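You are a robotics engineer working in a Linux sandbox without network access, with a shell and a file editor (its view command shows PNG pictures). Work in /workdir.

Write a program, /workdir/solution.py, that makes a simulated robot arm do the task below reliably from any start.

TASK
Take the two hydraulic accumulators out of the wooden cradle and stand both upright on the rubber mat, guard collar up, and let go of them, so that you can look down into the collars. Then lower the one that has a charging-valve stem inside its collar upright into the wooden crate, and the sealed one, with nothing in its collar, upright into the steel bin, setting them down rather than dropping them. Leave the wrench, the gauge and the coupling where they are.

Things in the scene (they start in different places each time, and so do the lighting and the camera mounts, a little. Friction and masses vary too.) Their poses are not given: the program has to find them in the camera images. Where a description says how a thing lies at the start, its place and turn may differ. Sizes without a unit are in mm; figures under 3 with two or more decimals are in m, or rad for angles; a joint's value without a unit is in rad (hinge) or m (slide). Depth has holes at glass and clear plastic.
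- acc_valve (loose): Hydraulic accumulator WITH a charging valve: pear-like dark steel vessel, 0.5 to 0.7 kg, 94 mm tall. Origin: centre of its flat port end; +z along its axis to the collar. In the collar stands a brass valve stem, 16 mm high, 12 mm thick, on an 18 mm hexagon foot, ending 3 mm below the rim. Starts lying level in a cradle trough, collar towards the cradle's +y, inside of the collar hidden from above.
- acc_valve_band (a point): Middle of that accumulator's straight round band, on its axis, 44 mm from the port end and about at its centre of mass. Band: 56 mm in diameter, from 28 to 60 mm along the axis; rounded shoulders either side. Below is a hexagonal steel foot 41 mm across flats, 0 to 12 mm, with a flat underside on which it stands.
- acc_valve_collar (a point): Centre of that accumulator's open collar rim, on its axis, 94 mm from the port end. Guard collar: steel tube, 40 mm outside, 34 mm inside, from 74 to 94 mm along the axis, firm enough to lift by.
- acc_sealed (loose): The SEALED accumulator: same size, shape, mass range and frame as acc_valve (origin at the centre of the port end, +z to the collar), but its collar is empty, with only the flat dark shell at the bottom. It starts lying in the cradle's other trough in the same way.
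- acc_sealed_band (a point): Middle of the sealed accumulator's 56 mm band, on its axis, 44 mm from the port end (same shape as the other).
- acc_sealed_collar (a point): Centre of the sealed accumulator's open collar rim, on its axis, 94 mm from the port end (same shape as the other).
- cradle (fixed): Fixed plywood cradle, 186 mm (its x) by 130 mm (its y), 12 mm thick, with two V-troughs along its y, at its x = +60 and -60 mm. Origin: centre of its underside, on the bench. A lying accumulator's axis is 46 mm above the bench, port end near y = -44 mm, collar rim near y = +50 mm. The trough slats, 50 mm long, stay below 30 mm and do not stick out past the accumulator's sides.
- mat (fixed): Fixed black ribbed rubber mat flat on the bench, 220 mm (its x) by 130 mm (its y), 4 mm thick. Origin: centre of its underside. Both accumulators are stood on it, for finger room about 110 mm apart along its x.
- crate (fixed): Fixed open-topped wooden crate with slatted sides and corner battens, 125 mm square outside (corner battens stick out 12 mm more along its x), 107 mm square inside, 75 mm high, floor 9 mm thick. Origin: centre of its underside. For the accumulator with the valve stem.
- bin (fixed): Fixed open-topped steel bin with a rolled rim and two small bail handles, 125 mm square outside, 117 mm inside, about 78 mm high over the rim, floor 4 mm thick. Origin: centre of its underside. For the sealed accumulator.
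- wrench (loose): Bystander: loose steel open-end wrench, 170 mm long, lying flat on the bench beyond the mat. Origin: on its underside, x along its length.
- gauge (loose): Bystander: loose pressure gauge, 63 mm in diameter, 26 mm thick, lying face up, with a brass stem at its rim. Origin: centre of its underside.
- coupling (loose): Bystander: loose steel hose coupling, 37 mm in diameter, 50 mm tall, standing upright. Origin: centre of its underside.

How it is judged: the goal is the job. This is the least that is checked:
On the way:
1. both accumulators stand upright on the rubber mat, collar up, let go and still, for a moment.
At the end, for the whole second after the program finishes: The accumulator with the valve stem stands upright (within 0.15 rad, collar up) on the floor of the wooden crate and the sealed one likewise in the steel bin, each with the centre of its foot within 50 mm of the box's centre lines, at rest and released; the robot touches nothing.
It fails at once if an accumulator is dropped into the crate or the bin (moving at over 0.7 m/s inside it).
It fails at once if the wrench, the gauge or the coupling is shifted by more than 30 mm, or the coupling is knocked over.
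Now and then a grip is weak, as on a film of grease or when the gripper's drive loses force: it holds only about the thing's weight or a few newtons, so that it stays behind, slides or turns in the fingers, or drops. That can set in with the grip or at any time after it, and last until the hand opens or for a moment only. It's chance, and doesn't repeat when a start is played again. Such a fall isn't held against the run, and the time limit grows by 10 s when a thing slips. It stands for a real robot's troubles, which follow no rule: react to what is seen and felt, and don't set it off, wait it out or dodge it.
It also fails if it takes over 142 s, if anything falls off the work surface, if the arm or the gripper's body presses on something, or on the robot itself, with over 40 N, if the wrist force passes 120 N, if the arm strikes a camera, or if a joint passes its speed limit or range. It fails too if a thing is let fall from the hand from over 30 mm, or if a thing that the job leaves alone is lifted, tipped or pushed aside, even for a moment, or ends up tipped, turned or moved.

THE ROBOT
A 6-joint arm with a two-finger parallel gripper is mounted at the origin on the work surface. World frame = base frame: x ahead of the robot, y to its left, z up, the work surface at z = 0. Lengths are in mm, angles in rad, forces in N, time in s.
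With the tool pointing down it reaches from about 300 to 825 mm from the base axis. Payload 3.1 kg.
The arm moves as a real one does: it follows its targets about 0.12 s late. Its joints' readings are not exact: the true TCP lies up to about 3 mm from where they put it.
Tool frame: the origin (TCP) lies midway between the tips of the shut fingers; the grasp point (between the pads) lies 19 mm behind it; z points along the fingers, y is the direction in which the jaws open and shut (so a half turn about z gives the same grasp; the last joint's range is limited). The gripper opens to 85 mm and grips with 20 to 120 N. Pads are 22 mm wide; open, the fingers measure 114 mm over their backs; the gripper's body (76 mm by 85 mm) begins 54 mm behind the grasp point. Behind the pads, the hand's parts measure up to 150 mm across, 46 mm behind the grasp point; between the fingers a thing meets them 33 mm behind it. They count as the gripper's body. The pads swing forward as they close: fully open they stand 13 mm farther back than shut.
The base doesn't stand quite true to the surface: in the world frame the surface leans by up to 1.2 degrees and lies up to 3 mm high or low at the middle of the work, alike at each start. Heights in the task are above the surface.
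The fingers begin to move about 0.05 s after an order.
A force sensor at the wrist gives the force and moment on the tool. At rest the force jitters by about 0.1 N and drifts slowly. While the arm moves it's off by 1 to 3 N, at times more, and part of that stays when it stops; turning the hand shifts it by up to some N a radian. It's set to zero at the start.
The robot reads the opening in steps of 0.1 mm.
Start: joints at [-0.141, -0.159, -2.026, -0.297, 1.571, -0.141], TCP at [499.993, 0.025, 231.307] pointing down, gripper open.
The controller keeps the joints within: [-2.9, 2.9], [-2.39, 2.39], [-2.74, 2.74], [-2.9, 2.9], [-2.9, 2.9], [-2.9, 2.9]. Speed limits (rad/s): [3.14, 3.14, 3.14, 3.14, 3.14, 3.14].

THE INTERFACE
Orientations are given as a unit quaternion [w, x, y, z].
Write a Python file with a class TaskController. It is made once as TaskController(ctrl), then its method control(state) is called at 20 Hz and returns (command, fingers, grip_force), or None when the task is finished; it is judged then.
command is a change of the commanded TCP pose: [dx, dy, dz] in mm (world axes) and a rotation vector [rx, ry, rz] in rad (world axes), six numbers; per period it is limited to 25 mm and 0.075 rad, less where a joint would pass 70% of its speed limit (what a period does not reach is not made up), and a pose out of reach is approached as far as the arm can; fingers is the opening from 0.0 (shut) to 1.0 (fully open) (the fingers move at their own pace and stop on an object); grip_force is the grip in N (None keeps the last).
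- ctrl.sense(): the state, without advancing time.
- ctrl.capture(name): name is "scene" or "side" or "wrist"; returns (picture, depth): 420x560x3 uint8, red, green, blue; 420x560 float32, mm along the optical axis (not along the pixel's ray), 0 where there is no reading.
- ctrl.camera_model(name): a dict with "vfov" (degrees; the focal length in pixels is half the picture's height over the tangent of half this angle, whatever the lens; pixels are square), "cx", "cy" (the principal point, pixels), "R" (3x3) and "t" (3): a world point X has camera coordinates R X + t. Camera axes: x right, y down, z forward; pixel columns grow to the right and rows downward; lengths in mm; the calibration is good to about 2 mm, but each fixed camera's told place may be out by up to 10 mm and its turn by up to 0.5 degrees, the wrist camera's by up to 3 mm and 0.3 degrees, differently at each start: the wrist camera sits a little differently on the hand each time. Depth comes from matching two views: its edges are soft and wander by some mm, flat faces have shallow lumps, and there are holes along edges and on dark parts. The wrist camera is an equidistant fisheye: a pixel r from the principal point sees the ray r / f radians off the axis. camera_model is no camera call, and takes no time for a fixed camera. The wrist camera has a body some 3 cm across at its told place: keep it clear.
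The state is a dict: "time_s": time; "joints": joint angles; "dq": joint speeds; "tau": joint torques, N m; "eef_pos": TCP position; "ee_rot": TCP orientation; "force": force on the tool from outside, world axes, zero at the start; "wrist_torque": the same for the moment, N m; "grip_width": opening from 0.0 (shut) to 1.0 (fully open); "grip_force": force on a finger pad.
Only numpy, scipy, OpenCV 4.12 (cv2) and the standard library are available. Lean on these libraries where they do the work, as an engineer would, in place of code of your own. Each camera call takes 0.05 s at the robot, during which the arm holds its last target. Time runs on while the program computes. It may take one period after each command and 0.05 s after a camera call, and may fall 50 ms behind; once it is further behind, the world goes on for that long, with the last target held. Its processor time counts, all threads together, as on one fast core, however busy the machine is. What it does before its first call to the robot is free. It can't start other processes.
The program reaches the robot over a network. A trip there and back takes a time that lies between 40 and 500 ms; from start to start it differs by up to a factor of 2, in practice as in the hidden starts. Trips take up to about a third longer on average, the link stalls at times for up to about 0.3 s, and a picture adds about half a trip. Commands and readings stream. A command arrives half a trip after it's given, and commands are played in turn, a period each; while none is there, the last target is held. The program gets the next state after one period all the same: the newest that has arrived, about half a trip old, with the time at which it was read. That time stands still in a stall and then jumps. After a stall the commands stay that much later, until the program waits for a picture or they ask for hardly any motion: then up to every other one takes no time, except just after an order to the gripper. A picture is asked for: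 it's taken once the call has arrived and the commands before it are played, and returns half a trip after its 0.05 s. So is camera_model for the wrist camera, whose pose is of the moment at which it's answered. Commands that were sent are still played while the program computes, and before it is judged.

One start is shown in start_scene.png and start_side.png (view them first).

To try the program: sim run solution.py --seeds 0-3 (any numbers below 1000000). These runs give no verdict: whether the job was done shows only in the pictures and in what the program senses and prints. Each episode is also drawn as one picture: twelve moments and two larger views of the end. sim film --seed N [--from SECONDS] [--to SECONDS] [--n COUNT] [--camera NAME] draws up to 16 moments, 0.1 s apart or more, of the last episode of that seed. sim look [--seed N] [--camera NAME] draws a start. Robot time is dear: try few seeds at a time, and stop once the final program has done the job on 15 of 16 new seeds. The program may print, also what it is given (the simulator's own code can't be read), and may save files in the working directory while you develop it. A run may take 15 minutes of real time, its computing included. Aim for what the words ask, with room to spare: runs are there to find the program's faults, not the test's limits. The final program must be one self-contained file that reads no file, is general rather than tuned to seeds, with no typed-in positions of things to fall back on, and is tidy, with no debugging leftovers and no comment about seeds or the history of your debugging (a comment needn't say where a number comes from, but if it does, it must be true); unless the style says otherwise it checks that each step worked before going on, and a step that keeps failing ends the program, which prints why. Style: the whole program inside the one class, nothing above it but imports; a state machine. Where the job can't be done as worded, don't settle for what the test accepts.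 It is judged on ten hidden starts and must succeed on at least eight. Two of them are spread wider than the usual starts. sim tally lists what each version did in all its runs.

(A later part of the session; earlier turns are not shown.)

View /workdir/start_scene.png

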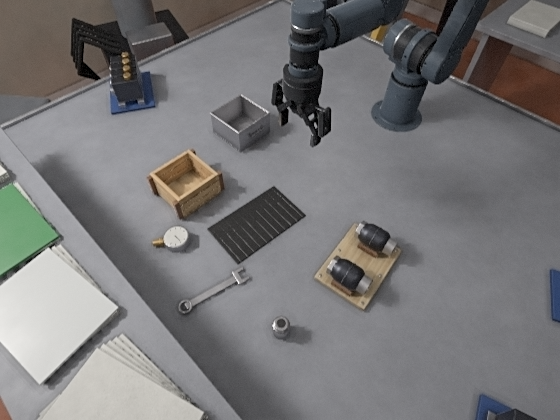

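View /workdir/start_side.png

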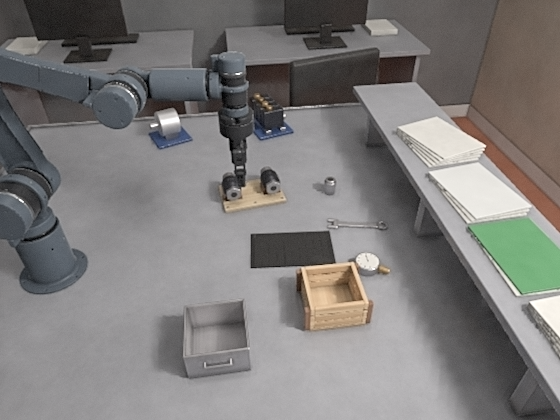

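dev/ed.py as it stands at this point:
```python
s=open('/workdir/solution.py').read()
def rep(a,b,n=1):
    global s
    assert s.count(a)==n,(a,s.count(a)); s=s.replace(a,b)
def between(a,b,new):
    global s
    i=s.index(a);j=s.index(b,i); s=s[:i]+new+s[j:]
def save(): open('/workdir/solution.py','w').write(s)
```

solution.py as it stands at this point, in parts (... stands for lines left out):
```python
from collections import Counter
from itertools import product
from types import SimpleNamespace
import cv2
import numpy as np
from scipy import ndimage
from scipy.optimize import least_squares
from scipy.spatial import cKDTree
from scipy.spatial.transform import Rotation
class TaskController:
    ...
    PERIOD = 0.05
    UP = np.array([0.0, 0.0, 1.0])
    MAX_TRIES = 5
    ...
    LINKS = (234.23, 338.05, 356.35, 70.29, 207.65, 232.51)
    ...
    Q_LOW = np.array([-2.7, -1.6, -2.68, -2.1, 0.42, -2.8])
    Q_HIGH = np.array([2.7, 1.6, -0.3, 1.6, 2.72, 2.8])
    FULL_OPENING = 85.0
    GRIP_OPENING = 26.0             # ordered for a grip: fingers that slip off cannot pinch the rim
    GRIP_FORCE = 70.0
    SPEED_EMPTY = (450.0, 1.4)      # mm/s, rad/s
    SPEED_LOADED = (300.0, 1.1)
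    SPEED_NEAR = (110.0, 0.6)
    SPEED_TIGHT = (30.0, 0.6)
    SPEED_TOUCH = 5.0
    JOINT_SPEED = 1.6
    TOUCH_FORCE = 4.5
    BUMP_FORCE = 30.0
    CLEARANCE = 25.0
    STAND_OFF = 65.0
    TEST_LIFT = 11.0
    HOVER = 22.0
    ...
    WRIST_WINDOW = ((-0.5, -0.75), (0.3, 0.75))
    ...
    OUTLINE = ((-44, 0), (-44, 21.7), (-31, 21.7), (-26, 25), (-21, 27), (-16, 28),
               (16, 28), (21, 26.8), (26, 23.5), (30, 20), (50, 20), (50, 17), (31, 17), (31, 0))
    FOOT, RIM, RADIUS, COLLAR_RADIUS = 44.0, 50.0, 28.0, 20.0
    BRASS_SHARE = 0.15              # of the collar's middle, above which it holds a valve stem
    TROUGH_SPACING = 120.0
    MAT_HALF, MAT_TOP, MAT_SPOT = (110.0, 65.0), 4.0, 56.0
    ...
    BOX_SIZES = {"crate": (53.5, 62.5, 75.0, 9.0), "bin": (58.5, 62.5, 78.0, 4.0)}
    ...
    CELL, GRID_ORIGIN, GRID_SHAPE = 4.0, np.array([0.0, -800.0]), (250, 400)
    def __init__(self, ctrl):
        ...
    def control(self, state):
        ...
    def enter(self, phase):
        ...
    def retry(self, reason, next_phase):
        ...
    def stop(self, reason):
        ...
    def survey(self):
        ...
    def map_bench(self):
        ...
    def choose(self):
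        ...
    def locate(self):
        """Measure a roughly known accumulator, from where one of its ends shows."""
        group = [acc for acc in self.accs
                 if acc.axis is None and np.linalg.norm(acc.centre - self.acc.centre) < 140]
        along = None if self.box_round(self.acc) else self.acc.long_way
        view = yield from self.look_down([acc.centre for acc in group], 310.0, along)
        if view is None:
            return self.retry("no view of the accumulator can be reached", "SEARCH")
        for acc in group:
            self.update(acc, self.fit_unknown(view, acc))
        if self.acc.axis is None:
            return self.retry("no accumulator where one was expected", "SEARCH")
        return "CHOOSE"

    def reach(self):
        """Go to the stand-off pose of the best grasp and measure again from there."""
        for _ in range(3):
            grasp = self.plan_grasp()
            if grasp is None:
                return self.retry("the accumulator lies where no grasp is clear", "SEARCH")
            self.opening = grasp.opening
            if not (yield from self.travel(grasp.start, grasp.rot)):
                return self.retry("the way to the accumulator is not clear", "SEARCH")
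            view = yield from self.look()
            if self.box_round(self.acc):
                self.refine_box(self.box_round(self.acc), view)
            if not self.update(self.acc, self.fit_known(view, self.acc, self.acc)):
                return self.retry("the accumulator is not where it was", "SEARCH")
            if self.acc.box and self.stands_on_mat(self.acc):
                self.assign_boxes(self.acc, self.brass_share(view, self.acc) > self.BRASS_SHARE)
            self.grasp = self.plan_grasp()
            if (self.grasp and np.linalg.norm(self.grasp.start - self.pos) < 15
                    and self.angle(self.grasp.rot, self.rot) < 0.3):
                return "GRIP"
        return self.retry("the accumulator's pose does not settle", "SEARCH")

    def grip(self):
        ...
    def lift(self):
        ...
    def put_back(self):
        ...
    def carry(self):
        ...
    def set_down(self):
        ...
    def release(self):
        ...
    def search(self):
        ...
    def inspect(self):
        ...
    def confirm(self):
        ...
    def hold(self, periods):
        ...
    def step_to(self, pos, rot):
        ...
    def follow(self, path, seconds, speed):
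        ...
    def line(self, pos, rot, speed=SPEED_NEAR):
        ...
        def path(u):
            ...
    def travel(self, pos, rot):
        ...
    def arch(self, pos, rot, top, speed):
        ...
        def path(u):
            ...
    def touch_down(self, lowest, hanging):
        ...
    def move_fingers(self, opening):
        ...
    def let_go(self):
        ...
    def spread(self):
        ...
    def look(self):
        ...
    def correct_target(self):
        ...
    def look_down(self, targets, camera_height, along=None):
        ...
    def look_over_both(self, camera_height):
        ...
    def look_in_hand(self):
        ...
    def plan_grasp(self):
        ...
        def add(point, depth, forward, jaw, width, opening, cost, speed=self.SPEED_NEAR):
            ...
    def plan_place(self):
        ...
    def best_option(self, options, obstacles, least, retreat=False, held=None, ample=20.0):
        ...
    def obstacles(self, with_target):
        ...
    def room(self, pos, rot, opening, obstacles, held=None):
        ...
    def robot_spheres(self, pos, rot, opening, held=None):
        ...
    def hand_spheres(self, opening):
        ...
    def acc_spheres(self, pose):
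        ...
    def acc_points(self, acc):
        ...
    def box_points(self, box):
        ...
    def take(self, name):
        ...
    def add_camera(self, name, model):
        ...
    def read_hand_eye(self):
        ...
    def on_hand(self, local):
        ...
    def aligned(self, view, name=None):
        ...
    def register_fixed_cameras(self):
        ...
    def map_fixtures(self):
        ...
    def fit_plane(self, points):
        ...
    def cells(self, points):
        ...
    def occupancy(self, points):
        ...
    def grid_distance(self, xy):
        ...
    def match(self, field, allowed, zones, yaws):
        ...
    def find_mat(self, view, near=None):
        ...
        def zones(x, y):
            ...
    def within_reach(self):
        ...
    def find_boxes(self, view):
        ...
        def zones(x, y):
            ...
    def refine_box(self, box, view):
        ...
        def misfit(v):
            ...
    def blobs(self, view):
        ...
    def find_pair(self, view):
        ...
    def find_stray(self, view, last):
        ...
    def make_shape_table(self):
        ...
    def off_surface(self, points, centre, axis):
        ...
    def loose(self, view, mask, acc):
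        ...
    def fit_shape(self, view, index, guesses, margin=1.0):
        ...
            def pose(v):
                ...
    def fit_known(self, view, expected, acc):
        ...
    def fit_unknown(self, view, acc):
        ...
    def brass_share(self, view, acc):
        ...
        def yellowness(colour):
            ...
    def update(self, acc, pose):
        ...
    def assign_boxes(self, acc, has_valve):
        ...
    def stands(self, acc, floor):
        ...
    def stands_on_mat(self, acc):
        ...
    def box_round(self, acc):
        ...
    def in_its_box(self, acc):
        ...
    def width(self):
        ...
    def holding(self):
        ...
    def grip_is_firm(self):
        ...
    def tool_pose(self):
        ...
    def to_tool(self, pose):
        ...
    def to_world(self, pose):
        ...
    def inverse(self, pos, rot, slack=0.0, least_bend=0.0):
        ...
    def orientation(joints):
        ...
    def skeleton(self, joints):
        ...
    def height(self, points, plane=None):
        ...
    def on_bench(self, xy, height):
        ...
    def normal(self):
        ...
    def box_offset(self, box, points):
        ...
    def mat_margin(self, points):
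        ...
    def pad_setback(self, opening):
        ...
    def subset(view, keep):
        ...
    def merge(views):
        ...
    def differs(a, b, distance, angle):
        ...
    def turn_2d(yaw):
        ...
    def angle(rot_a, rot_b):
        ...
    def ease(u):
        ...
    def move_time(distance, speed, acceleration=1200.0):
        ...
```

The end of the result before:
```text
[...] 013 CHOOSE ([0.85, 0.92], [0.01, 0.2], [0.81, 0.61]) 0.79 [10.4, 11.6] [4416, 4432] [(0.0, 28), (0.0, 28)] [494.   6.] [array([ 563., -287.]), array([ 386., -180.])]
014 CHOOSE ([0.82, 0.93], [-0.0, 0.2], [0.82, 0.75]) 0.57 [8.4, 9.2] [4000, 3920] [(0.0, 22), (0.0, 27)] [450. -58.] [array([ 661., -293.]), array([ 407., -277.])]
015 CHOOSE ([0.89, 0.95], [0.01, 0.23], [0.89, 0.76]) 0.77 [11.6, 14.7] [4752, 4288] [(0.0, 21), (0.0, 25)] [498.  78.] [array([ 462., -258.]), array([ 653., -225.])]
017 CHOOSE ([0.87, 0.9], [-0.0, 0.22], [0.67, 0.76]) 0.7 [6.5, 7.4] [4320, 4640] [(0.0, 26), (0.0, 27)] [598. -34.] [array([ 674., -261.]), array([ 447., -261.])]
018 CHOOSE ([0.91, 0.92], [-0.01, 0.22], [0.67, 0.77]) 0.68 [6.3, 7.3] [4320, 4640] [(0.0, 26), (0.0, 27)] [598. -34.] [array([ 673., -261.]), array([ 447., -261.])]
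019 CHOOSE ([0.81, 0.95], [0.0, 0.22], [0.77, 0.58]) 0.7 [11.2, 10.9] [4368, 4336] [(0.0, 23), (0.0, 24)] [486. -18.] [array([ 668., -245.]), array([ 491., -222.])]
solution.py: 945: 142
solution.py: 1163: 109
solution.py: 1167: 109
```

```bash
cd /workdir/dev; python3 - <<'E'
from ed import *
rep('''            if self.box_round(self.acc):
                self.refine_box(self.box_round(self.acc), view)
''','')
save()
E
cd ..; wc solution.py; grep -c "def " solution.py; grep -o "def [a-z_0-9]*" solution.py | sort | uniq -d; sed -n '1,96p;325,2000p' solution.py
```

```text
 1186  6826 60448 solution.py
106
def path
def zones
from collections import Counter
from itertools import product
from types import SimpleNamespace

import cv2
import numpy as np
from scipy import ndimage
from scipy.optimize import least_squares
from scipy.spatial import cKDTree
from scipy.spatial.transform import Rotation


class TaskController:
    """Stands two accumulators on the mat, looks into their collars and sorts them into boxes.

    A state machine: each state is a method that yields one command per period and returns
    the name of the next state.

        SURVEY -> MAP -> CHOOSE -> (LOCATE) -> REACH -> GRIP -> LIFT -> CARRY -> SET_DOWN
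        -> RELEASE -> CHOOSE ... -> INSPECT -> CHOOSE ... -> CONFIRM -> DONE

    A lying accumulator is gripped across its band with the hand leaning towards the collar,
    so that the hand still comes from above after the quarter turn. A standing one is gripped
    by its collar. PUT_BACK and SEARCH deal with a grip that slips.
    Units are mm, rad, N and s. An accumulator's pose is the centre of its band and its axis.
    """

    PERIOD = 0.05
    UP = np.array([0.0, 0.0, 1.0])
    MAX_TRIES = 5

    # Arm: shoulder height, upper arm, forearm, sideways offset, wrist link, wrist to TCP.
    LINKS = (234.23, 338.05, 356.35, 70.29, 207.65, 232.51)
    # Joint ranges used: inside the limits, and clear of singular and folded postures.
    Q_LOW = np.array([-2.7, -1.6, -2.68, -2.1, 0.42, -2.8])
    Q_HIGH = np.array([2.7, 1.6, -0.3, 1.6, 2.72, 2.8])
    FULL_OPENING = 85.0
    GRIP_OPENING = 26.0             # ordered for a grip: fingers that slip off cannot pinch the rim
    GRIP_FORCE = 70.0
    SPEED_EMPTY = (450.0, 1.4)      # mm/s, rad/s
    SPEED_LOADED = (300.0, 1.1)
    SPEED_NEAR = (110.0, 0.6)
    SPEED_TIGHT = (30.0, 0.6)
    SPEED_TOUCH = 5.0
    JOINT_SPEED = 1.6
    TOUCH_FORCE = 4.5
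    BUMP_FORCE = 30.0
    CLEARANCE = 25.0
    STAND_OFF = 65.0
    TEST_LIFT = 11.0
    HOVER = 22.0
    # Lowest and highest angles off the tool's axis, along its x and y, that the wrist camera
    # sees past the fingers.
    WRIST_WINDOW = ((-0.5, -0.75), (0.3, 0.75))

    # Accumulator: outline as (distance along the axis from the band's centre, radius).
    OUTLINE = ((-44, 0), (-44, 21.7), (-31, 21.7), (-26, 25), (-21, 27), (-16, 28),
               (16, 28), (21, 26.8), (26, 23.5), (30, 20), (50, 20), (50, 17), (31, 17), (31, 0))
    FOOT, RIM, RADIUS, COLLAR_RADIUS = 44.0, 50.0, 28.0, 20.0
    BRASS_SHARE = 0.15              # of the collar's middle, above which it holds a valve stem
    TROUGH_SPACING = 120.0
    MAT_HALF, MAT_TOP, MAT_SPOT = (110.0, 65.0), 4.0, 56.0
    # Boxes: half the width inside, half the width outside, rim height, floor height.
    BOX_SIZES = {"crate": (53.5, 62.5, 75.0, 9.0), "bin": (58.5, 62.5, 78.0, 4.0)}

    # Top-down grid over the bench.
    CELL, GRID_ORIGIN, GRID_SHAPE = 4.0, np.array([0.0, -800.0]), (250, 400)

    def __init__(self, ctrl):
        self.ctrl = ctrl
        self.states = {
            "SURVEY": self.survey, "MAP": self.map_bench, "CHOOSE": self.choose,
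            "LOCATE": self.locate, "REACH": self.reach, "GRIP": self.grip, "LIFT": self.lift,
            "PUT_BACK": self.put_back, "CARRY": self.carry, "SET_DOWN": self.set_down,
            "RELEASE": self.release, "SEARCH": self.search, "INSPECT": self.inspect,
            "CONFIRM": self.confirm}
        self.shape_table = self.make_shape_table()
        self.failures = Counter()
        self.now = None             # newest robot state
        self.pos = self.rot = None  # commanded TCP pose
        self.rest_readings = 0
        self.opening = self.FULL_OPENING
        self.cameras = {}
        self.hand_eye = None        # wrist camera's rotation and place in the tool frame
        self.plane = np.zeros(3)    # bench surface: z = plane . (x, y, 1)
        self.fixed_views = {}
        self.mat = None
        self.boxes = {}
        self.fixtures = np.empty((0, 3))
        self.accs = []
        self.acc = None             # the accumulator being worked on
        self.grasp = None
        self.held = None            # its pose in the tool frame while gripped
        self.place = None
        self.enter("SURVEY")

        brass = [self.brass_share(view, acc) for acc in self.accs]
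        if not min(brass) < self.BRASS_SHARE < max(brass):
            return self.retry(f"cannot tell the collars apart {np.round(brass, 2)}", "INSPECT")
        self.assign_boxes(self.accs[0], brass[0] > brass[1])
        return "CHOOSE"

    def confirm(self):
        """A last look at both boxes."""
        view = yield from self.look_over_both(400.0)
        if view is None or not all(self.in_its_box(acc) for acc in self.accs):
            return self.retry("the accumulators are not both seen standing in their boxes", "CHOOSE")
        print(f"Done at {self.now['time_s']:.1f} s: valve in the crate, sealed one in the bin.")
        return "DONE"

    # ------------------------------------------------------------------ actions

    def hold(self, periods):
        for _ in range(periods):
            yield np.zeros(6)

    def step_to(self, pos, rot):
        command = np.r_[pos - self.pos, Rotation.from_matrix(rot @ self.rot.T).as_rotvec()]
        self.pos, self.rot = pos, rot
        return command

    def follow(self, path, seconds, speed):
        """Play path(u), u from 0 to 1, within the speed limits. False if cut short."""
        pos, rot = path(np.linspace(0, 1, 61))
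        turns = Rotation.from_matrix(rot[1:] @ rot[:-1].transpose(0, 2, 1)).magnitude()
        joints, _ = self.inverse(pos, rot)
        seconds = max(seconds, 60 * turns.max() / speed[1],
                      60 * np.linalg.norm(np.diff(pos, axis=0), axis=1).max() / speed[0],
                      60 * np.abs(np.diff(joints, axis=0)).max() / self.JOINT_SPEED)
        count = int(np.ceil(seconds / self.PERIOD))
        poses = list(zip(*path(np.linspace(0, 1, count + 1))))
        force, width = self.now["force"], self.width()
        for index in range(1, count + 1):
            if np.linalg.norm(self.now["force"]) > max(self.BUMP_FORCE, np.linalg.norm(force) + 20):
                for pose in poses[max(index - 14, 0):index][::-1]:
                    yield self.step_to(*pose)
                return False
            if self.held is not None and abs(self.width() - width) > 5:
                return False
            yield self.step_to(*poses[index])
        return True

    def line(self, pos, rot, speed=SPEED_NEAR):
        """A short straight move close to things."""
        start_pos, start_rot = self.pos, self.rot
        turn = Rotation.from_matrix(rot @ start_rot.T).as_rotvec()

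        def path(u):
            s = self.ease(u)[:, None]
            return (start_pos + s * (pos - start_pos),
                    Rotation.from_rotvec(s * turn).as_matrix() @ start_rot)

        seconds = self.move_time(np.linalg.norm(pos - start_pos), speed[0], 400.0)
        return (yield from self.follow(path, seconds, speed))

    def travel(self, pos, rot):
        """Go up, across and down, on the lowest arch that is clear. False if there is none."""
        speed = self.SPEED_EMPTY if self.held is None else self.SPEED_LOADED
        obstacles = self.obstacles(with_target=self.held is None)
        opening = self.opening if self.held is None else self.width()
        best = None
        for rise in (0, 20, 40, 65, 90, 130, 180):
            path, seconds = self.arch(pos, rot, max(self.pos[2], pos[2]) + rise, speed)
            way, turns = path(np.linspace(0, 1, 40))
            room = self.room(way, turns, opening, obstacles, self.held)
            wanted = np.minimum(self.CLEARANCE, np.minimum(
                room[0] + 0.2 * np.linalg.norm(way - way[0], axis=1),
                room[-1] + 0.2 * np.linalg.norm(way - way[-1], axis=1)))
            spare = (room - wanted).min()
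            if self.inverse(way, turns, slack=0.04)[1].all() and (best is None or spare > best[0] + 1):
                best = (spare, path, seconds)
                if spare > -3:
                    break
        if best is None or best[0] < -15:
            return False
        return (yield from self.follow(best[1], best[2], speed))

    def arch(self, pos, rot, top, speed):
        """Path and duration of blended up, across and down moves.

        The hand turns as it would in a joint move, and is drawn in where the arm would stretch.
        """
        ends = np.array([self.pos, pos])
        (q0, q1), _ = self.inverse(ends, np.array([self.rot, rot]))
        radius, bearing = np.hypot(ends[:, 0], ends[:, 1]), np.arctan2(ends[:, 1], ends[:, 0])
        up, down = top - ends[:, 2]
        t_up, t_down = (self.move_time(d, speed[0]) for d in (up, down))
        t_across = max(self.move_time(np.linalg.norm(ends[1, :2] - ends[0, :2]), speed[0]),
                       self.move_time(self.angle(self.rot, rot), speed[1], 4.0))
        start_across = 0.5 * t_up
        total = max(start_across + t_across + 0.6 * t_down, t_up + t_down)
        bend = min(0.7, -q0[2], -q1[2])

        def path(u):
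            t = u * total
            s = self.ease((t - start_across) / t_across)
            r, b = np.interp(s, (0, 1), radius), np.interp(s, (0, 1), bearing)
            z = ends[0, 2] + up * self.ease(t / t_up) - down * self.ease((t - total) / t_down + 1)
            turns = self.orientation(q0 + np.outer(s, q1 - q0))
            joints, _ = self.inverse(np.c_[r * np.cos(b), r * np.sin(b), z], turns, least_bend=bend)
            return self.skeleton(joints)[:, -1] + self.LINKS[5] * turns[:, :, 2], turns

        return path, total

    def touch_down(self, lowest, hanging):
        """Creep down, at most to lowest, until the upward force rises above hanging.

        On contact, take back the travel that was ordered while the reading was on its way.
        """
        stride = self.SPEED_TOUCH * self.PERIOD
        count = int((self.pos[2] - lowest) / stride)
        for index in range(count + 14):
            if self.now["force"][2] - hanging > self.TOUCH_FORCE:
                back = np.clip(self.now["eef_pos"][2] - self.pos[2], 0.0, 8.0)
                for _ in range(3):
                    yield self.step_to(self.pos + back / 3 * self.UP, self.rot)
                return True
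            yield self.step_to(self.pos - stride * (index < count) * self.UP, self.rot)
        return False

    def move_fingers(self, opening):
        """Order an opening and wait until the fingers are there or rest on something."""
        self.opening = opening
        start, steady = self.width(), []
        for _ in range(50):
            yield from self.hold(1)
            if abs(self.width() - opening) < 2:
                return
            if not steady or abs(self.width() - steady[0][1]) > 0.3:
                steady = []
            steady.append((self.now["time_s"], self.width()))
            if abs(self.width() - start) > 3 and steady[-1][0] - steady[0][0] > 0.2:
                return

    def let_go(self):
        """Open the fingers and back away along them."""
        if self.opening == self.GRIP_OPENING:
            yield from self.move_fingers(min(self.width() + self.spread(), self.FULL_OPENING))
        self.held = None
        yield from self.line(self.pos - self.STAND_OFF * self.rot[:, 2], self.rot)

    def spread(self):
        """How much wider than the held thing the fingers can open here."""
        obstacles = self.obstacles(with_target=False)
        wide = min(self.width() + 30, self.FULL_OPENING)
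        return 30.0 if self.room(self.pos[None], self.rot[None], wide, obstacles)[0] > 3 else 12.0

    def look(self):
        """A wrist picture with the arm at rest."""
        yield from self.hold(6)
        view = self.take("wrist")
        if self.held is None:
            self.correct_target()
        return view

    def correct_target(self):
        """Average readings at rest into the commanded pose, which the robot does not tell."""
        pos, rot = self.tool_pose()
        if np.linalg.norm(pos - self.pos) > 10:
            self.rest_readings = 0
        self.rest_readings += 1
        turn = Rotation.from_matrix(rot @ self.rot.T) ** (1 / self.rest_readings)
        self.pos = self.pos + (pos - self.pos) / self.rest_readings
        self.rot = turn.as_matrix() @ self.rot

    def look_down(self, targets, camera_height, along=None):
        """A wrist picture of the target points from above, or None if none can be reached.

        Given a level direction, the picture's long side lies along it and the camera stands
        off that way, to see the targets slantwise.
        """
        targets = np.array(targets)
        xy = (targets.min(axis=0) + targets.max(axis=0))[:2] / 2
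        if along is None:
            views = product(np.radians(range(-180, 180, 30)), (0.0,))
        else:
            views = product(np.arctan2(along[1], along[0]) + np.array([-0.5, 0.5]) * np.pi,
                            (-0.4, 0.4))
        options = []
        for (yaw, slant), rise, back in product(views, (0, 60), (0, 70)):
            rot = Rotation.from_euler("xz", (np.pi, yaw)).as_matrix()
            camera = self.on_bench(xy, camera_height + rise) + rot @ (0.08, slant, 0) * camera_height
            camera[:2] -= back * xy / np.linalg.norm(xy)
            local = (targets - camera) @ rot
            bearings = np.arctan2(local[:, :2], local[:, 2:])
            cut_off = np.abs(bearings - np.clip(bearings, *self.WRIST_WINDOW)).max()
            options.append(SimpleNamespace(pos=camera - rot @ self.hand_eye[1], rot=rot,
                                           cost=(rise + back) / 100 + 10 * cut_off,
                                           opening=self.FULL_OPENING))
        best = self.best_option(options, self.obstacles(with_target=True), least=15.0)
        self.opening = self.FULL_OPENING
        if best is None or not (yield from self.travel(best.pos, best.rot)):
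            return None
        return (yield from self.look())

    def look_over_both(self, camera_height):
        """Measure both accumulators in one view from above, which is returned if both are seen."""
        outlines = np.vstack([self.acc_points(acc) for acc in self.accs])
        view = yield from self.look_down(outlines, camera_height)
        seen = []
        for acc in self.accs:
            seen.append(view is not None and self.update(acc, self.fit_known(view, acc, acc)))
            if not seen[-1]:
                acc.axis = None
        return view if all(seen) else None

    def look_in_hand(self):
        """The held accumulator's pose in the tool frame, or None if it is not seen there."""
        view = yield from self.look()
        if not self.holding():
            return None
        expected = self.to_world(self.held)
        pose = self.fit_known(view, expected, self.acc)
        if pose is None or self.differs(pose, expected, 8.0, 0.25):
            pos, rot = self.tool_pose()
< truncated lines 320-664 >
... box, view):
        """Move a box to where its rim is seen; False if it is not seen."""
        high = view.points[np.abs(view.height - box.rim) < 12]
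        middle = (box.inner + box.outer) / 2
        rim = high[np.abs(self.box_offset(box, high) - middle) < 26]
        if len(rim) < 150:
            return False

        def misfit(v):
            trial = SimpleNamespace(xy=v[:2], yaw=v[2])
            offset = self.box_offset(trial, rim)
            return offset - np.clip(offset, box.inner, box.outer) + 0.2 * (offset - middle)

        fit = least_squares(misfit, np.r_[box.xy, box.yaw], loss="soft_l1", f_scale=2.0,
                            x_scale=(1, 1, 0.02))
        if np.median(np.abs(fit.fun)) > 4:
            return False
        box.xy, box.yaw = fit.x[:2], fit.x[2]
        return True

    def blobs(self, view):
        """Connected groups of points that are of about an accumulator's size."""
        count, labels, stats, _ = cv2.connectedComponentsWithStats(self.occupancy(view.points))
        label = labels[self.cells(view.points)]
        blobs = []
        for index in range(1, count):
            area = stats[index, cv2.CC_STAT_AREA] * self.CELL ** 2
            if 600 < area < 8000 and stats[index, 2:4].max() * self.CELL < 135:
                part = self.subset(view, label == index)
                top = np.percentile(part.height, 97)
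                xy = np.percentile(part.points[:, :2], (3, 97), axis=0).mean(axis=0)
                long_way = np.linalg.eigh(np.cov(part.points[:, :2].T))[1][:, 1]
                blobs.append(SimpleNamespace(centre=self.on_bench(xy, top - self.RADIUS), top=top,
                                             area=area, long_way=long_way, axis=None, box=None))
        return blobs

    def find_pair(self, view):
        """Two blobs as high and as far apart as accumulators in the cradle."""
        keep = (view.height > 42) & (view.height < 130) & self.within_reach()[self.cells(view.points)]
        for box in self.boxes.values():
            keep &= self.box_offset(box, view.points) > box.outer + 25
        blobs = [b for b in self.blobs(self.subset(view, keep)) if 62 < b.top < 88 and b.area > 1500]
        pairs = [(abs(np.linalg.norm(a.centre - b.centre) - self.TROUGH_SPACING), [a, b])
                 for i, a in enumerate(blobs) for b in blobs[:i]]
        error, pair = min(pairs, key=lambda item: item[0], default=(np.inf, []))
        if error > 25:
            return []
        for acc in pair:
            acc.long_way = np.cross(pair[0].centre - pair[1].centre, self.UP)[:2] / self.TROUGH_SPACING
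        return pair

    def find_stray(self, view, last):
        """The unexplained blob nearest to last, or None."""
        high = np.flatnonzero((view.height > 32) & (view.height < 150))
        apart = self.obstacles(with_target=False).query(view.points[high], distance_upper_bound=20)[0]
        blobs = [b for b in self.blobs(self.subset(view, high[apart > 12])) if b.top > 48 and b.area > 1200 and np.hypot(*b.centre[:2]) < 900]
        return min(blobs, key=lambda blob: np.linalg.norm(blob.centre - last), default=None)

    def make_shape_table(self):
        """Signed distance to the accumulator's outline, by half mm along and off its axis."""
        solid = np.zeros((2561, 1281), np.uint8)
        outline = np.array(self.OUTLINE + tuple((s, -r) for s, r in self.OUTLINE[::-1]))
        cv2.fillPoly(solid, [np.round(8 * (outline + (160, 80)))[:, ::-1].astype(np.int32)], 1)
        outer, inner = (cv2.distanceTransform(m, cv2.DIST_L2, cv2.DIST_MASK_PRECISE)
                        for m in (1 - solid, solid))
        return (outer - inner)[::4, 640::4] / 8

    def off_surface(self, points, centre, axis):
        offset = points - centre
        along = offset @ axis
        radial = np.linalg.norm(offset - np.outer(along, axis), axis=1)
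        return ndimage.map_coordinates(self.shape_table, [2 * (along + 160), 2 * radial],
                                       order=1, mode="nearest", output=float)

    def loose(self, view, mask, acc):
        """Indices of the masked points that are not the bench, a box or the other accumulator."""
        index = np.flatnonzero(mask & (view.height > 17))
        for box in self.boxes.values():
            offset = self.box_offset(box, view.points[index])
            index = index[(np.abs(offset - 60) > 12) | (view.height[index] > box.rim + 5)]
        for other in self.accs:
            if other is not acc and other.axis is not None:
                index = index[self.off_surface(view.points[index], other.centre, other.axis) > 6]
        return index

    def fit_shape(self, view, index, guesses, margin=1.0):
        """Fit the accumulator's shape to the indexed points from each guess; the best, or None.

        A later guess replaces an earlier one only if its misfit is below margin times the other's.
        """
        if view.area[index].sum() < 700:
            return None
        points = view.points[index[::max(len(index) // 900, 1)]]
        best = None
        for guess in guesses:
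            sideways = np.linalg.svd(guess.axis[None])[2][1:] / 40

            def pose(v):
                axis = guess.axis + v[3:] @ sideways
                return guess.centre + v[:3], axis / np.linalg.norm(axis)

            fit = least_squares(lambda v: self.off_surface(points, *pose(v - 10)), np.full(5, 10.0),
                                loss="cauchy", f_scale=2.0, diff_step=0.02, max_nfev=25, ftol=1e-4)
            misfit = np.minimum(fit.fun ** 2, 16).mean()
            if best is None or misfit < margin * best.misfit:
                centre, axis = pose(fit.x - 10)
                best = SimpleNamespace(centre=centre, axis=axis, misfit=misfit,
                                       share=np.mean(np.abs(fit.fun) < 2.5))
        return best if best.share > 0.6 else None

    def fit_known(self, view, expected, acc):
        """Measure acc close to an expected pose; if it lies free, either way round."""
        near = np.flatnonzero(np.linalg.norm(view.points - expected.centre, axis=1) < 85)
        pose = expected
        for gate in (12.0, 7.0):
            mask = np.zeros(len(view.points), bool)
            mask[near] = self.off_surface(view.points[near], pose.centre, pose.axis) < gate
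            guesses = [pose]
            if self.held is None and abs(pose.axis[2]) < 0.7:
                guesses.append(SimpleNamespace(centre=pose.centre + 3 * pose.axis, axis=-pose.axis))
            pose = self.fit_shape(view, self.loose(view, mask, acc), guesses, margin=0.75)
            if pose is None:
                return None
        return pose

    def fit_unknown(self, view, acc):
        """Measure an accumulator of which only the rough place is known."""
        near = np.linalg.norm(view.points[:, :2] - acc.centre[:2], axis=1) < 120
        index = self.loose(view, near & (view.height > 32) & (view.height < 150), acc)
        blob = min(self.blobs(self.subset(view, index)), default=None,
                   key=lambda blob: np.linalg.norm(blob.centre - acc.centre))
        if blob is None or np.linalg.norm((blob.centre - acc.centre)[:2]) > 50:
            return None
        index = index[np.linalg.norm(view.points[index, :2] - blob.centre[:2], axis=1) < 62]
        guesses = []
        for pitch in np.radians(range(0, 360, 45)):
            axis = np.r_[np.cos(pitch) * blob.long_way, np.sin(pitch)]
            guesses.append(SimpleNamespace(centre=blob.centre - 20 * abs(axis[2]) * self.UP, axis=axis))
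        pose = self.fit_shape(view, index, guesses)
        return pose and self.fit_known(view, pose, acc)

    def brass_share(self, view, acc):
        """How much of the middle of the collar is yellower than the bench."""
        def yellowness(colour):
            return (colour[:, 0] - colour[:, 2]) / (colour[:, 0] + colour[:, 2] + 40)

        offset = view.points - acc.centre
        along = offset @ acc.axis
        inside = (along > 20) & (np.linalg.norm(offset - np.outer(along, acc.axis), axis=1) < 13)
        neutral = np.median(yellowness(view.colour[np.abs(view.height) < 3]))
        return np.mean(yellowness(view.colour[inside]) > neutral + 0.12) if inside.any() else 0.0

    # ------------------------------------------------------------------ bookkeeping

    def update(self, acc, pose):
        """Record a measured pose, if there is one. Nearly upright or level counts as exactly so."""
        if pose is None:
            return False
        normal = self.normal()
        axis, rise = pose.axis, pose.axis @ normal
        if rise > np.cos(0.15):
            axis = normal
        elif abs(rise) < 0.08:
            axis = (axis - rise * normal) / np.sqrt(1 - rise ** 2)
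        acc.centre, acc.axis = pose.centre + 20 * (pose.axis - axis) * (rise > 0.7), axis
        return True

    def assign_boxes(self, acc, has_valve):
        """Settle which box each accumulator belongs in, from what is in the collar of one."""
        for each in self.accs:
            each.box = self.boxes["crate" if (each is acc) == has_valve else "bin"]

    def stands(self, acc, floor):
        return (acc.axis is not None and acc.axis @ self.normal() > np.cos(0.15)
                and abs(self.height(acc.centre) - floor - self.FOOT) < 9)

    def stands_on_mat(self, acc):
        return self.stands(acc, self.MAT_TOP) and self.mat_margin(acc.centre) > 26

    def box_round(self, acc):
        """The box that an accumulator is in, or None."""
        return next((box for box in self.boxes.values()
                     if self.box_offset(box, acc.centre) < box.outer), None)

    def in_its_box(self, acc):
        return (acc.box is not None and self.stands(acc, acc.box.floor)
                and self.box_offset(acc.box, acc.centre) < 38)

    def width(self):
        return self.now["grip_width"] * self.FULL_OPENING

    def holding(self):
        return self.opening == self.GRIP_OPENING and self.width() > self.GRIP_OPENING + 3

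    def grip_is_firm(self):
        return self.now["grip_force"] > 0.75 * self.GRIP_FORCE

    def tool_pose(self):
        return (np.array(self.now["eef_pos"], float),
                Rotation.from_quat(np.roll(self.now["ee_rot"], -1)).as_matrix())

    def to_tool(self, pose):
        pos, rot = self.tool_pose()
        return SimpleNamespace(centre=(pose.centre - pos) @ rot, axis=pose.axis @ rot)

    def to_world(self, pose):
        pos, rot = self.tool_pose()
        return SimpleNamespace(centre=pos + rot @ pose.centre, axis=rot @ pose.axis)

    # ------------------------------------------------------------------ geometry

    def inverse(self, pos, rot, slack=0.0, least_bend=0.0):
        """Joint angles for tool poses, elbow up, and whether each lies in the ranges used."""
        base, upper, fore, offset, link, hand = self.LINKS
        forward = rot[:, :, 2]
        wrist = pos - hand * forward
        reach = np.maximum(np.hypot(wrist[:, 0], wrist[:, 1]), offset + 1)
        q1 = np.arctan2(wrist[:, 1], wrist[:, 0]) - np.arcsin(offset / reach)
        unturn = Rotation.from_rotvec(np.outer(-q1, self.UP))
        wrist, forward, thumb = (unturn.apply(np.array(v)) for v in (wrist, forward, rot[:, :, 0]))
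        q5 = np.arccos(np.clip(-forward[:, 1], -1, 1))
        pitch = np.arctan2(forward[:, 0], forward[:, 2]) % (2 * np.pi) - np.pi / 2
        along = np.c_[np.sin(pitch), 0 * pitch, np.cos(pitch)]
        q6 = np.arctan2((np.cross(along, thumb) * forward).sum(axis=1), (along * thumb).sum(axis=1))
        x, _, z = (wrist - link * along - base * self.UP).T
        cos_bend = (x * x + z * z - upper ** 2 - fore ** 2) / (2 * upper * fore)
        bend = np.arccos(np.clip(cos_bend, -1, np.cos(least_bend)))
        q2 = np.arctan2(x, z) - np.arctan2(fore * np.sin(bend), upper + fore * np.cos(bend))
        joints = np.c_[q1, q2, -bend, pitch - q2 - bend, q5, q6]
        return joints, ((joints > self.Q_LOW - slack) & (joints < self.Q_HIGH + slack)).all(axis=1)

    @staticmethod
    def orientation(joints):
        q1, q2, q3, q4, q5, q6 = joints.T
        wrist = Rotation.from_euler("ZYX", np.c_[q1, q2 - q3 + q4 - np.pi / 2, q5 + np.pi / 2])
        return (wrist * Rotation.from_rotvec(np.outer(q6, (0, 0, 1)))).as_matrix()

    def skeleton(self, joints):
        """Shoulder, elbow and the two wrist joints, for each row of joint angles."""
        base, upper, fore, offset, link, _ = self.LINKS
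        pitches = np.cumsum(joints[:, 1:4] * (1, -1, 1), axis=1)
        out = np.cumsum(np.c_[0 * joints[:, 0], (upper, fore, link) * np.sin(pitches)], axis=1)
        up = base + np.cumsum(np.c_[0 * joints[:, 0], (upper, fore, link) * np.cos(pitches)], axis=1)
        aside = np.array([0, 0, offset / 2, offset])
        cos, sin = np.cos(joints[:, :1]), np.sin(joints[:, :1])
        return np.dstack([out * cos - aside * sin, out * sin + aside * cos, up])

    def height(self, points, plane=None):
        plane = self.plane if plane is None else plane
        return points[..., 2] - points[..., :2] @ plane[:2] - plane[2]

    def on_bench(self, xy, height):
        z = xy @ self.plane[:2] + self.plane[2] + height
        return np.concatenate([xy, np.asarray(z)[..., None]], axis=-1)

    def normal(self):
        normal = np.r_[-self.plane[:2], 1.0]
        return normal / np.linalg.norm(normal)

    def box_offset(self, box, points):
        """Distance from a box's centre, measured squarely to its walls."""
        return np.abs((points[..., :2] - box.xy) @ self.turn_2d(box.yaw)).max(axis=-1)

    def mat_margin(self, points):
        """How far inside the mat's edge the points lie."""
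        offset = np.abs((points[..., :2] - self.mat.xy) @ self.turn_2d(self.mat.yaw))
        return (self.MAT_HALF - offset).min(axis=-1)

    def pad_setback(self, opening):
        return 13.0 * (opening / self.FULL_OPENING) ** 2.2

    @staticmethod
    def subset(view, keep):
        return SimpleNamespace(**{k: getattr(view, k)[keep] for k in ("points", "colour", "area", "height")})

    @staticmethod
    def merge(views):
        return SimpleNamespace(**{k: np.concatenate([getattr(v, k) for v in views]) for k in vars(views[0])})

    @staticmethod
    def differs(a, b, distance, angle):
        return np.linalg.norm(a.centre - b.centre) > distance or a.axis @ b.axis < np.cos(angle)

    @staticmethod
    def turn_2d(yaw):
        return np.array([[np.cos(yaw), -np.sin(yaw)], [np.sin(yaw), np.cos(yaw)]])

    @staticmethod
    def angle(rot_a, rot_b):
        return Rotation.from_matrix(rot_a @ rot_b.T).magnitude()

    @staticmethod
    def ease(u):
        return (1 - np.cos(np.pi * np.clip(u, 0, 1))) / 2

    @staticmethod
    def move_time(distance, speed, acceleration=1200.0):
        """Duration of an eased move that keeps within a speed and an acceleration."""
        return max(np.pi / 2 * distance / speed, np.pi * np.sqrt(distance / (2 * acceleration)), 0.05)
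```

```bash
cd /workdir/dev; python3 - <<'E'
from ed import *
between("            spare = (room - wanted).min()","    def arch(",'''            spare = (room - wanted).min()
            usable = (self.inverse(way, turns, slack=0.04)[1].all()
                      and (room > np.minimum(wanted - 4, 8)).all())
            if usable and (best is None or spare > best[0] + 1):
                best = (spare, path, seconds)
                if spare > -3:
                    break
        return best is not None and (yield from self.follow(best[1], best[2], speed))

''')
rep('''        blobs = [b for b in self.blobs(self.subset(view, high[apart > 12])) if b.top > 48 and b.area > 1200 and np.hypot(*b.centre[:2]) < 900]
''','''        blobs = [blob for blob in self.blobs(self.subset(view, high[apart > 12]))
                 if blob.top > 48 and blob.area > 1200 and np.hypot(*blob.centre[:2]) < 900]
''')
rep('''        return SimpleNamespace(**{k: getattr(view, k)[keep] for k in ("points", "colour", "area", "height")})''','''        return SimpleNamespace(points=view.points[keep], colour=view.colour[keep],
                               area=view.area[keep], height=view.height[keep])''')
rep('''        return SimpleNamespace(**{k: np.concatenate([getattr(v, k) for v in views]) for k in vars(views[0])})''','''        return SimpleNamespace(**{field: np.concatenate([getattr(view, field) for view in views])
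                                  for field in vars(views[0])})''')
rep('''        along = None if self.box_round(self.acc) else self.acc.long_way
''','''        boxed = any(self.box_offset(box, self.acc.centre) < box.outer for box in self.boxes.values())
        along = None if boxed else self.acc.long_way
''')
between("    def box_round(","    def in_its_box","")
rep('''            fit = least_squares(lambda v: self.off_surface(points, *pose(v - 10))''','''            # The unknowns are offset by 10 because the solver's steps are relative to their size.
            fit = least_squares(lambda v: self.off_surface(points, *pose(v - 10))''')
rep('''        acc.centre, acc.axis = pose.centre + 20 * (pose.axis - axis) * (rise > 0.7), axis
''','''        seen_most = 20.0 if rise > 0.7 else 0.0  # the point along the axis that stays put
        acc.centre, acc.axis = pose.centre + seen_most * (pose.axis - axis), axis
''')
save()
E
cd ..; OMP_NUM_THREADS=1 python3 dev/mc.py | head -8; sim run solution.py --seeds 100-107 | grep -v drawn
```

```text
cradle Counter({'stand': 80})
bench nocarry [ 594.707 -118.363] 2.440953949430197
bench nocarry [585.316 -15.146] 2.8944428428106432
bench Counter({'stand': 75, 'lay': 3, 'nocarry': 2})
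crate Counter({'nocarry': 47, 'nograsp': 33})
bin Counter({'nograsp': 52, 'nocarry': 24, 'lay': 3, 'stand': 1})
[np.float64(0.6772673733804476), np.float64(0.0)]
[np.float64(0.0), np.float64(0.5474537037037037)]
seed 100: ran (86.21 s, 2.83 s of it while the program computed)
  peaks (forces smoothed over 0.04 s; joint_speed as a share of its limit): {'wrist_N': 21.05, 'joint_speed': 0.41}
  printed:
    Done at 84.7 s: valve in the crate, sealed one in the bin.
seed 101: ran (82.63 s, 2.78 s of it while the program computed)
  peaks (forces smoothed over 0.04 s; joint_speed as a share of its limit): {'wrist_N': 42.68, 'joint_speed': 0.44}
  printed:
    Done at 81.0 s: valve in the crate, sealed one in the bin.
seed 102: ran (83.48 s, 2.67 s of it while the program computed)
  peaks (forces smoothed over 0.04 s; joint_speed as a share of its limit): {'wrist_N': 29.27, 'joint_speed': 0.5}
  printed:
    50.6 s, GRIP: no firm grip on the accumulator; going on with REACH
    Done at 81.9 s: valve in the crate, sealed one in the bin.
seed 103: ran (86.08 s, 3.02 s of it while the program computed)
  peaks (forces smoothed over 0.04 s; joint_speed as a share of its limit): {'wrist_N': 43.2, 'joint_speed': 0.35}
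  printed:
    14.0 s, LIFT: the grip gave way on lifting; going on with PUT_BACK
    Done at 84.5 s: valve in the crate, sealed one in the bin.
seed 104: ran (84.23 s, 2.48 s of it while the program computed)
  peaks (forces smoothed over 0.04 s; joint_speed as a share of its limit): {'wrist_N': 24.25, 'joint_speed': 0.43}
  printed:
    Done at 82.6 s: valve in the crate, sealed one in the bin.
seed 105: ran (83.55 s, 2.28 s of it while the program computed)
  peaks (forces smoothed over 0.04 s; joint_speed as a share of its limit): {'wrist_N': 22.08, 'joint_speed': 0.5}
  printed:
    Done at 82.0 s: valve in the crate, sealed one in the bin.
seed 106: ran (83.31 s, 2.92 s of it while the program computed)
  peaks (forces smoothed over 0.04 s; joint_speed as a share of its limit): {'wrist_N': 28.65, 'joint_speed': 0.34}
  printed:
    29.9 s, LIFT: the grip gave way on lifting; going on with PUT_BACK
    Done at 81.8 s: valve in the crate, sealed one in the bin.
seed 107: ran (76.73 s, 2.68 s of it while the program computed)
  peaks (forces smoothed over 0.04 s; joint_speed as a share of its limit): {'wrist_N': 35.2, 'joint_speed': 0.34}
  printed:
    Done at 75.2 s: valve in the crate, sealed one in the bin.
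8 run
```

```bash
cd /workdir/dev; python3 - <<'E'
from ed import *
rep('''                      and (room > np.minimum(wanted - 4, 8)).all())''','''                      and room.min() > min(room[0] - 2, room[-1] - 2, 8))''')
save()
E
cd ..; OMP_NUM_THREADS=1 python3 dev/mc.py | head -6
```

```text
cradle Counter({'stand': 80})
bench Counter({'stand': 77, 'lay': 3})
crate Counter({'nograsp': 33, 'lay': 31, 'stand': 16})
bin Counter({'nograsp': 52, 'lay': 22, 'stand': 6})
[np.float64(0.6772673733804476), np.float64(0.0)]
[np.float64(0.0), np.float64(0.5474537037037037)]
```

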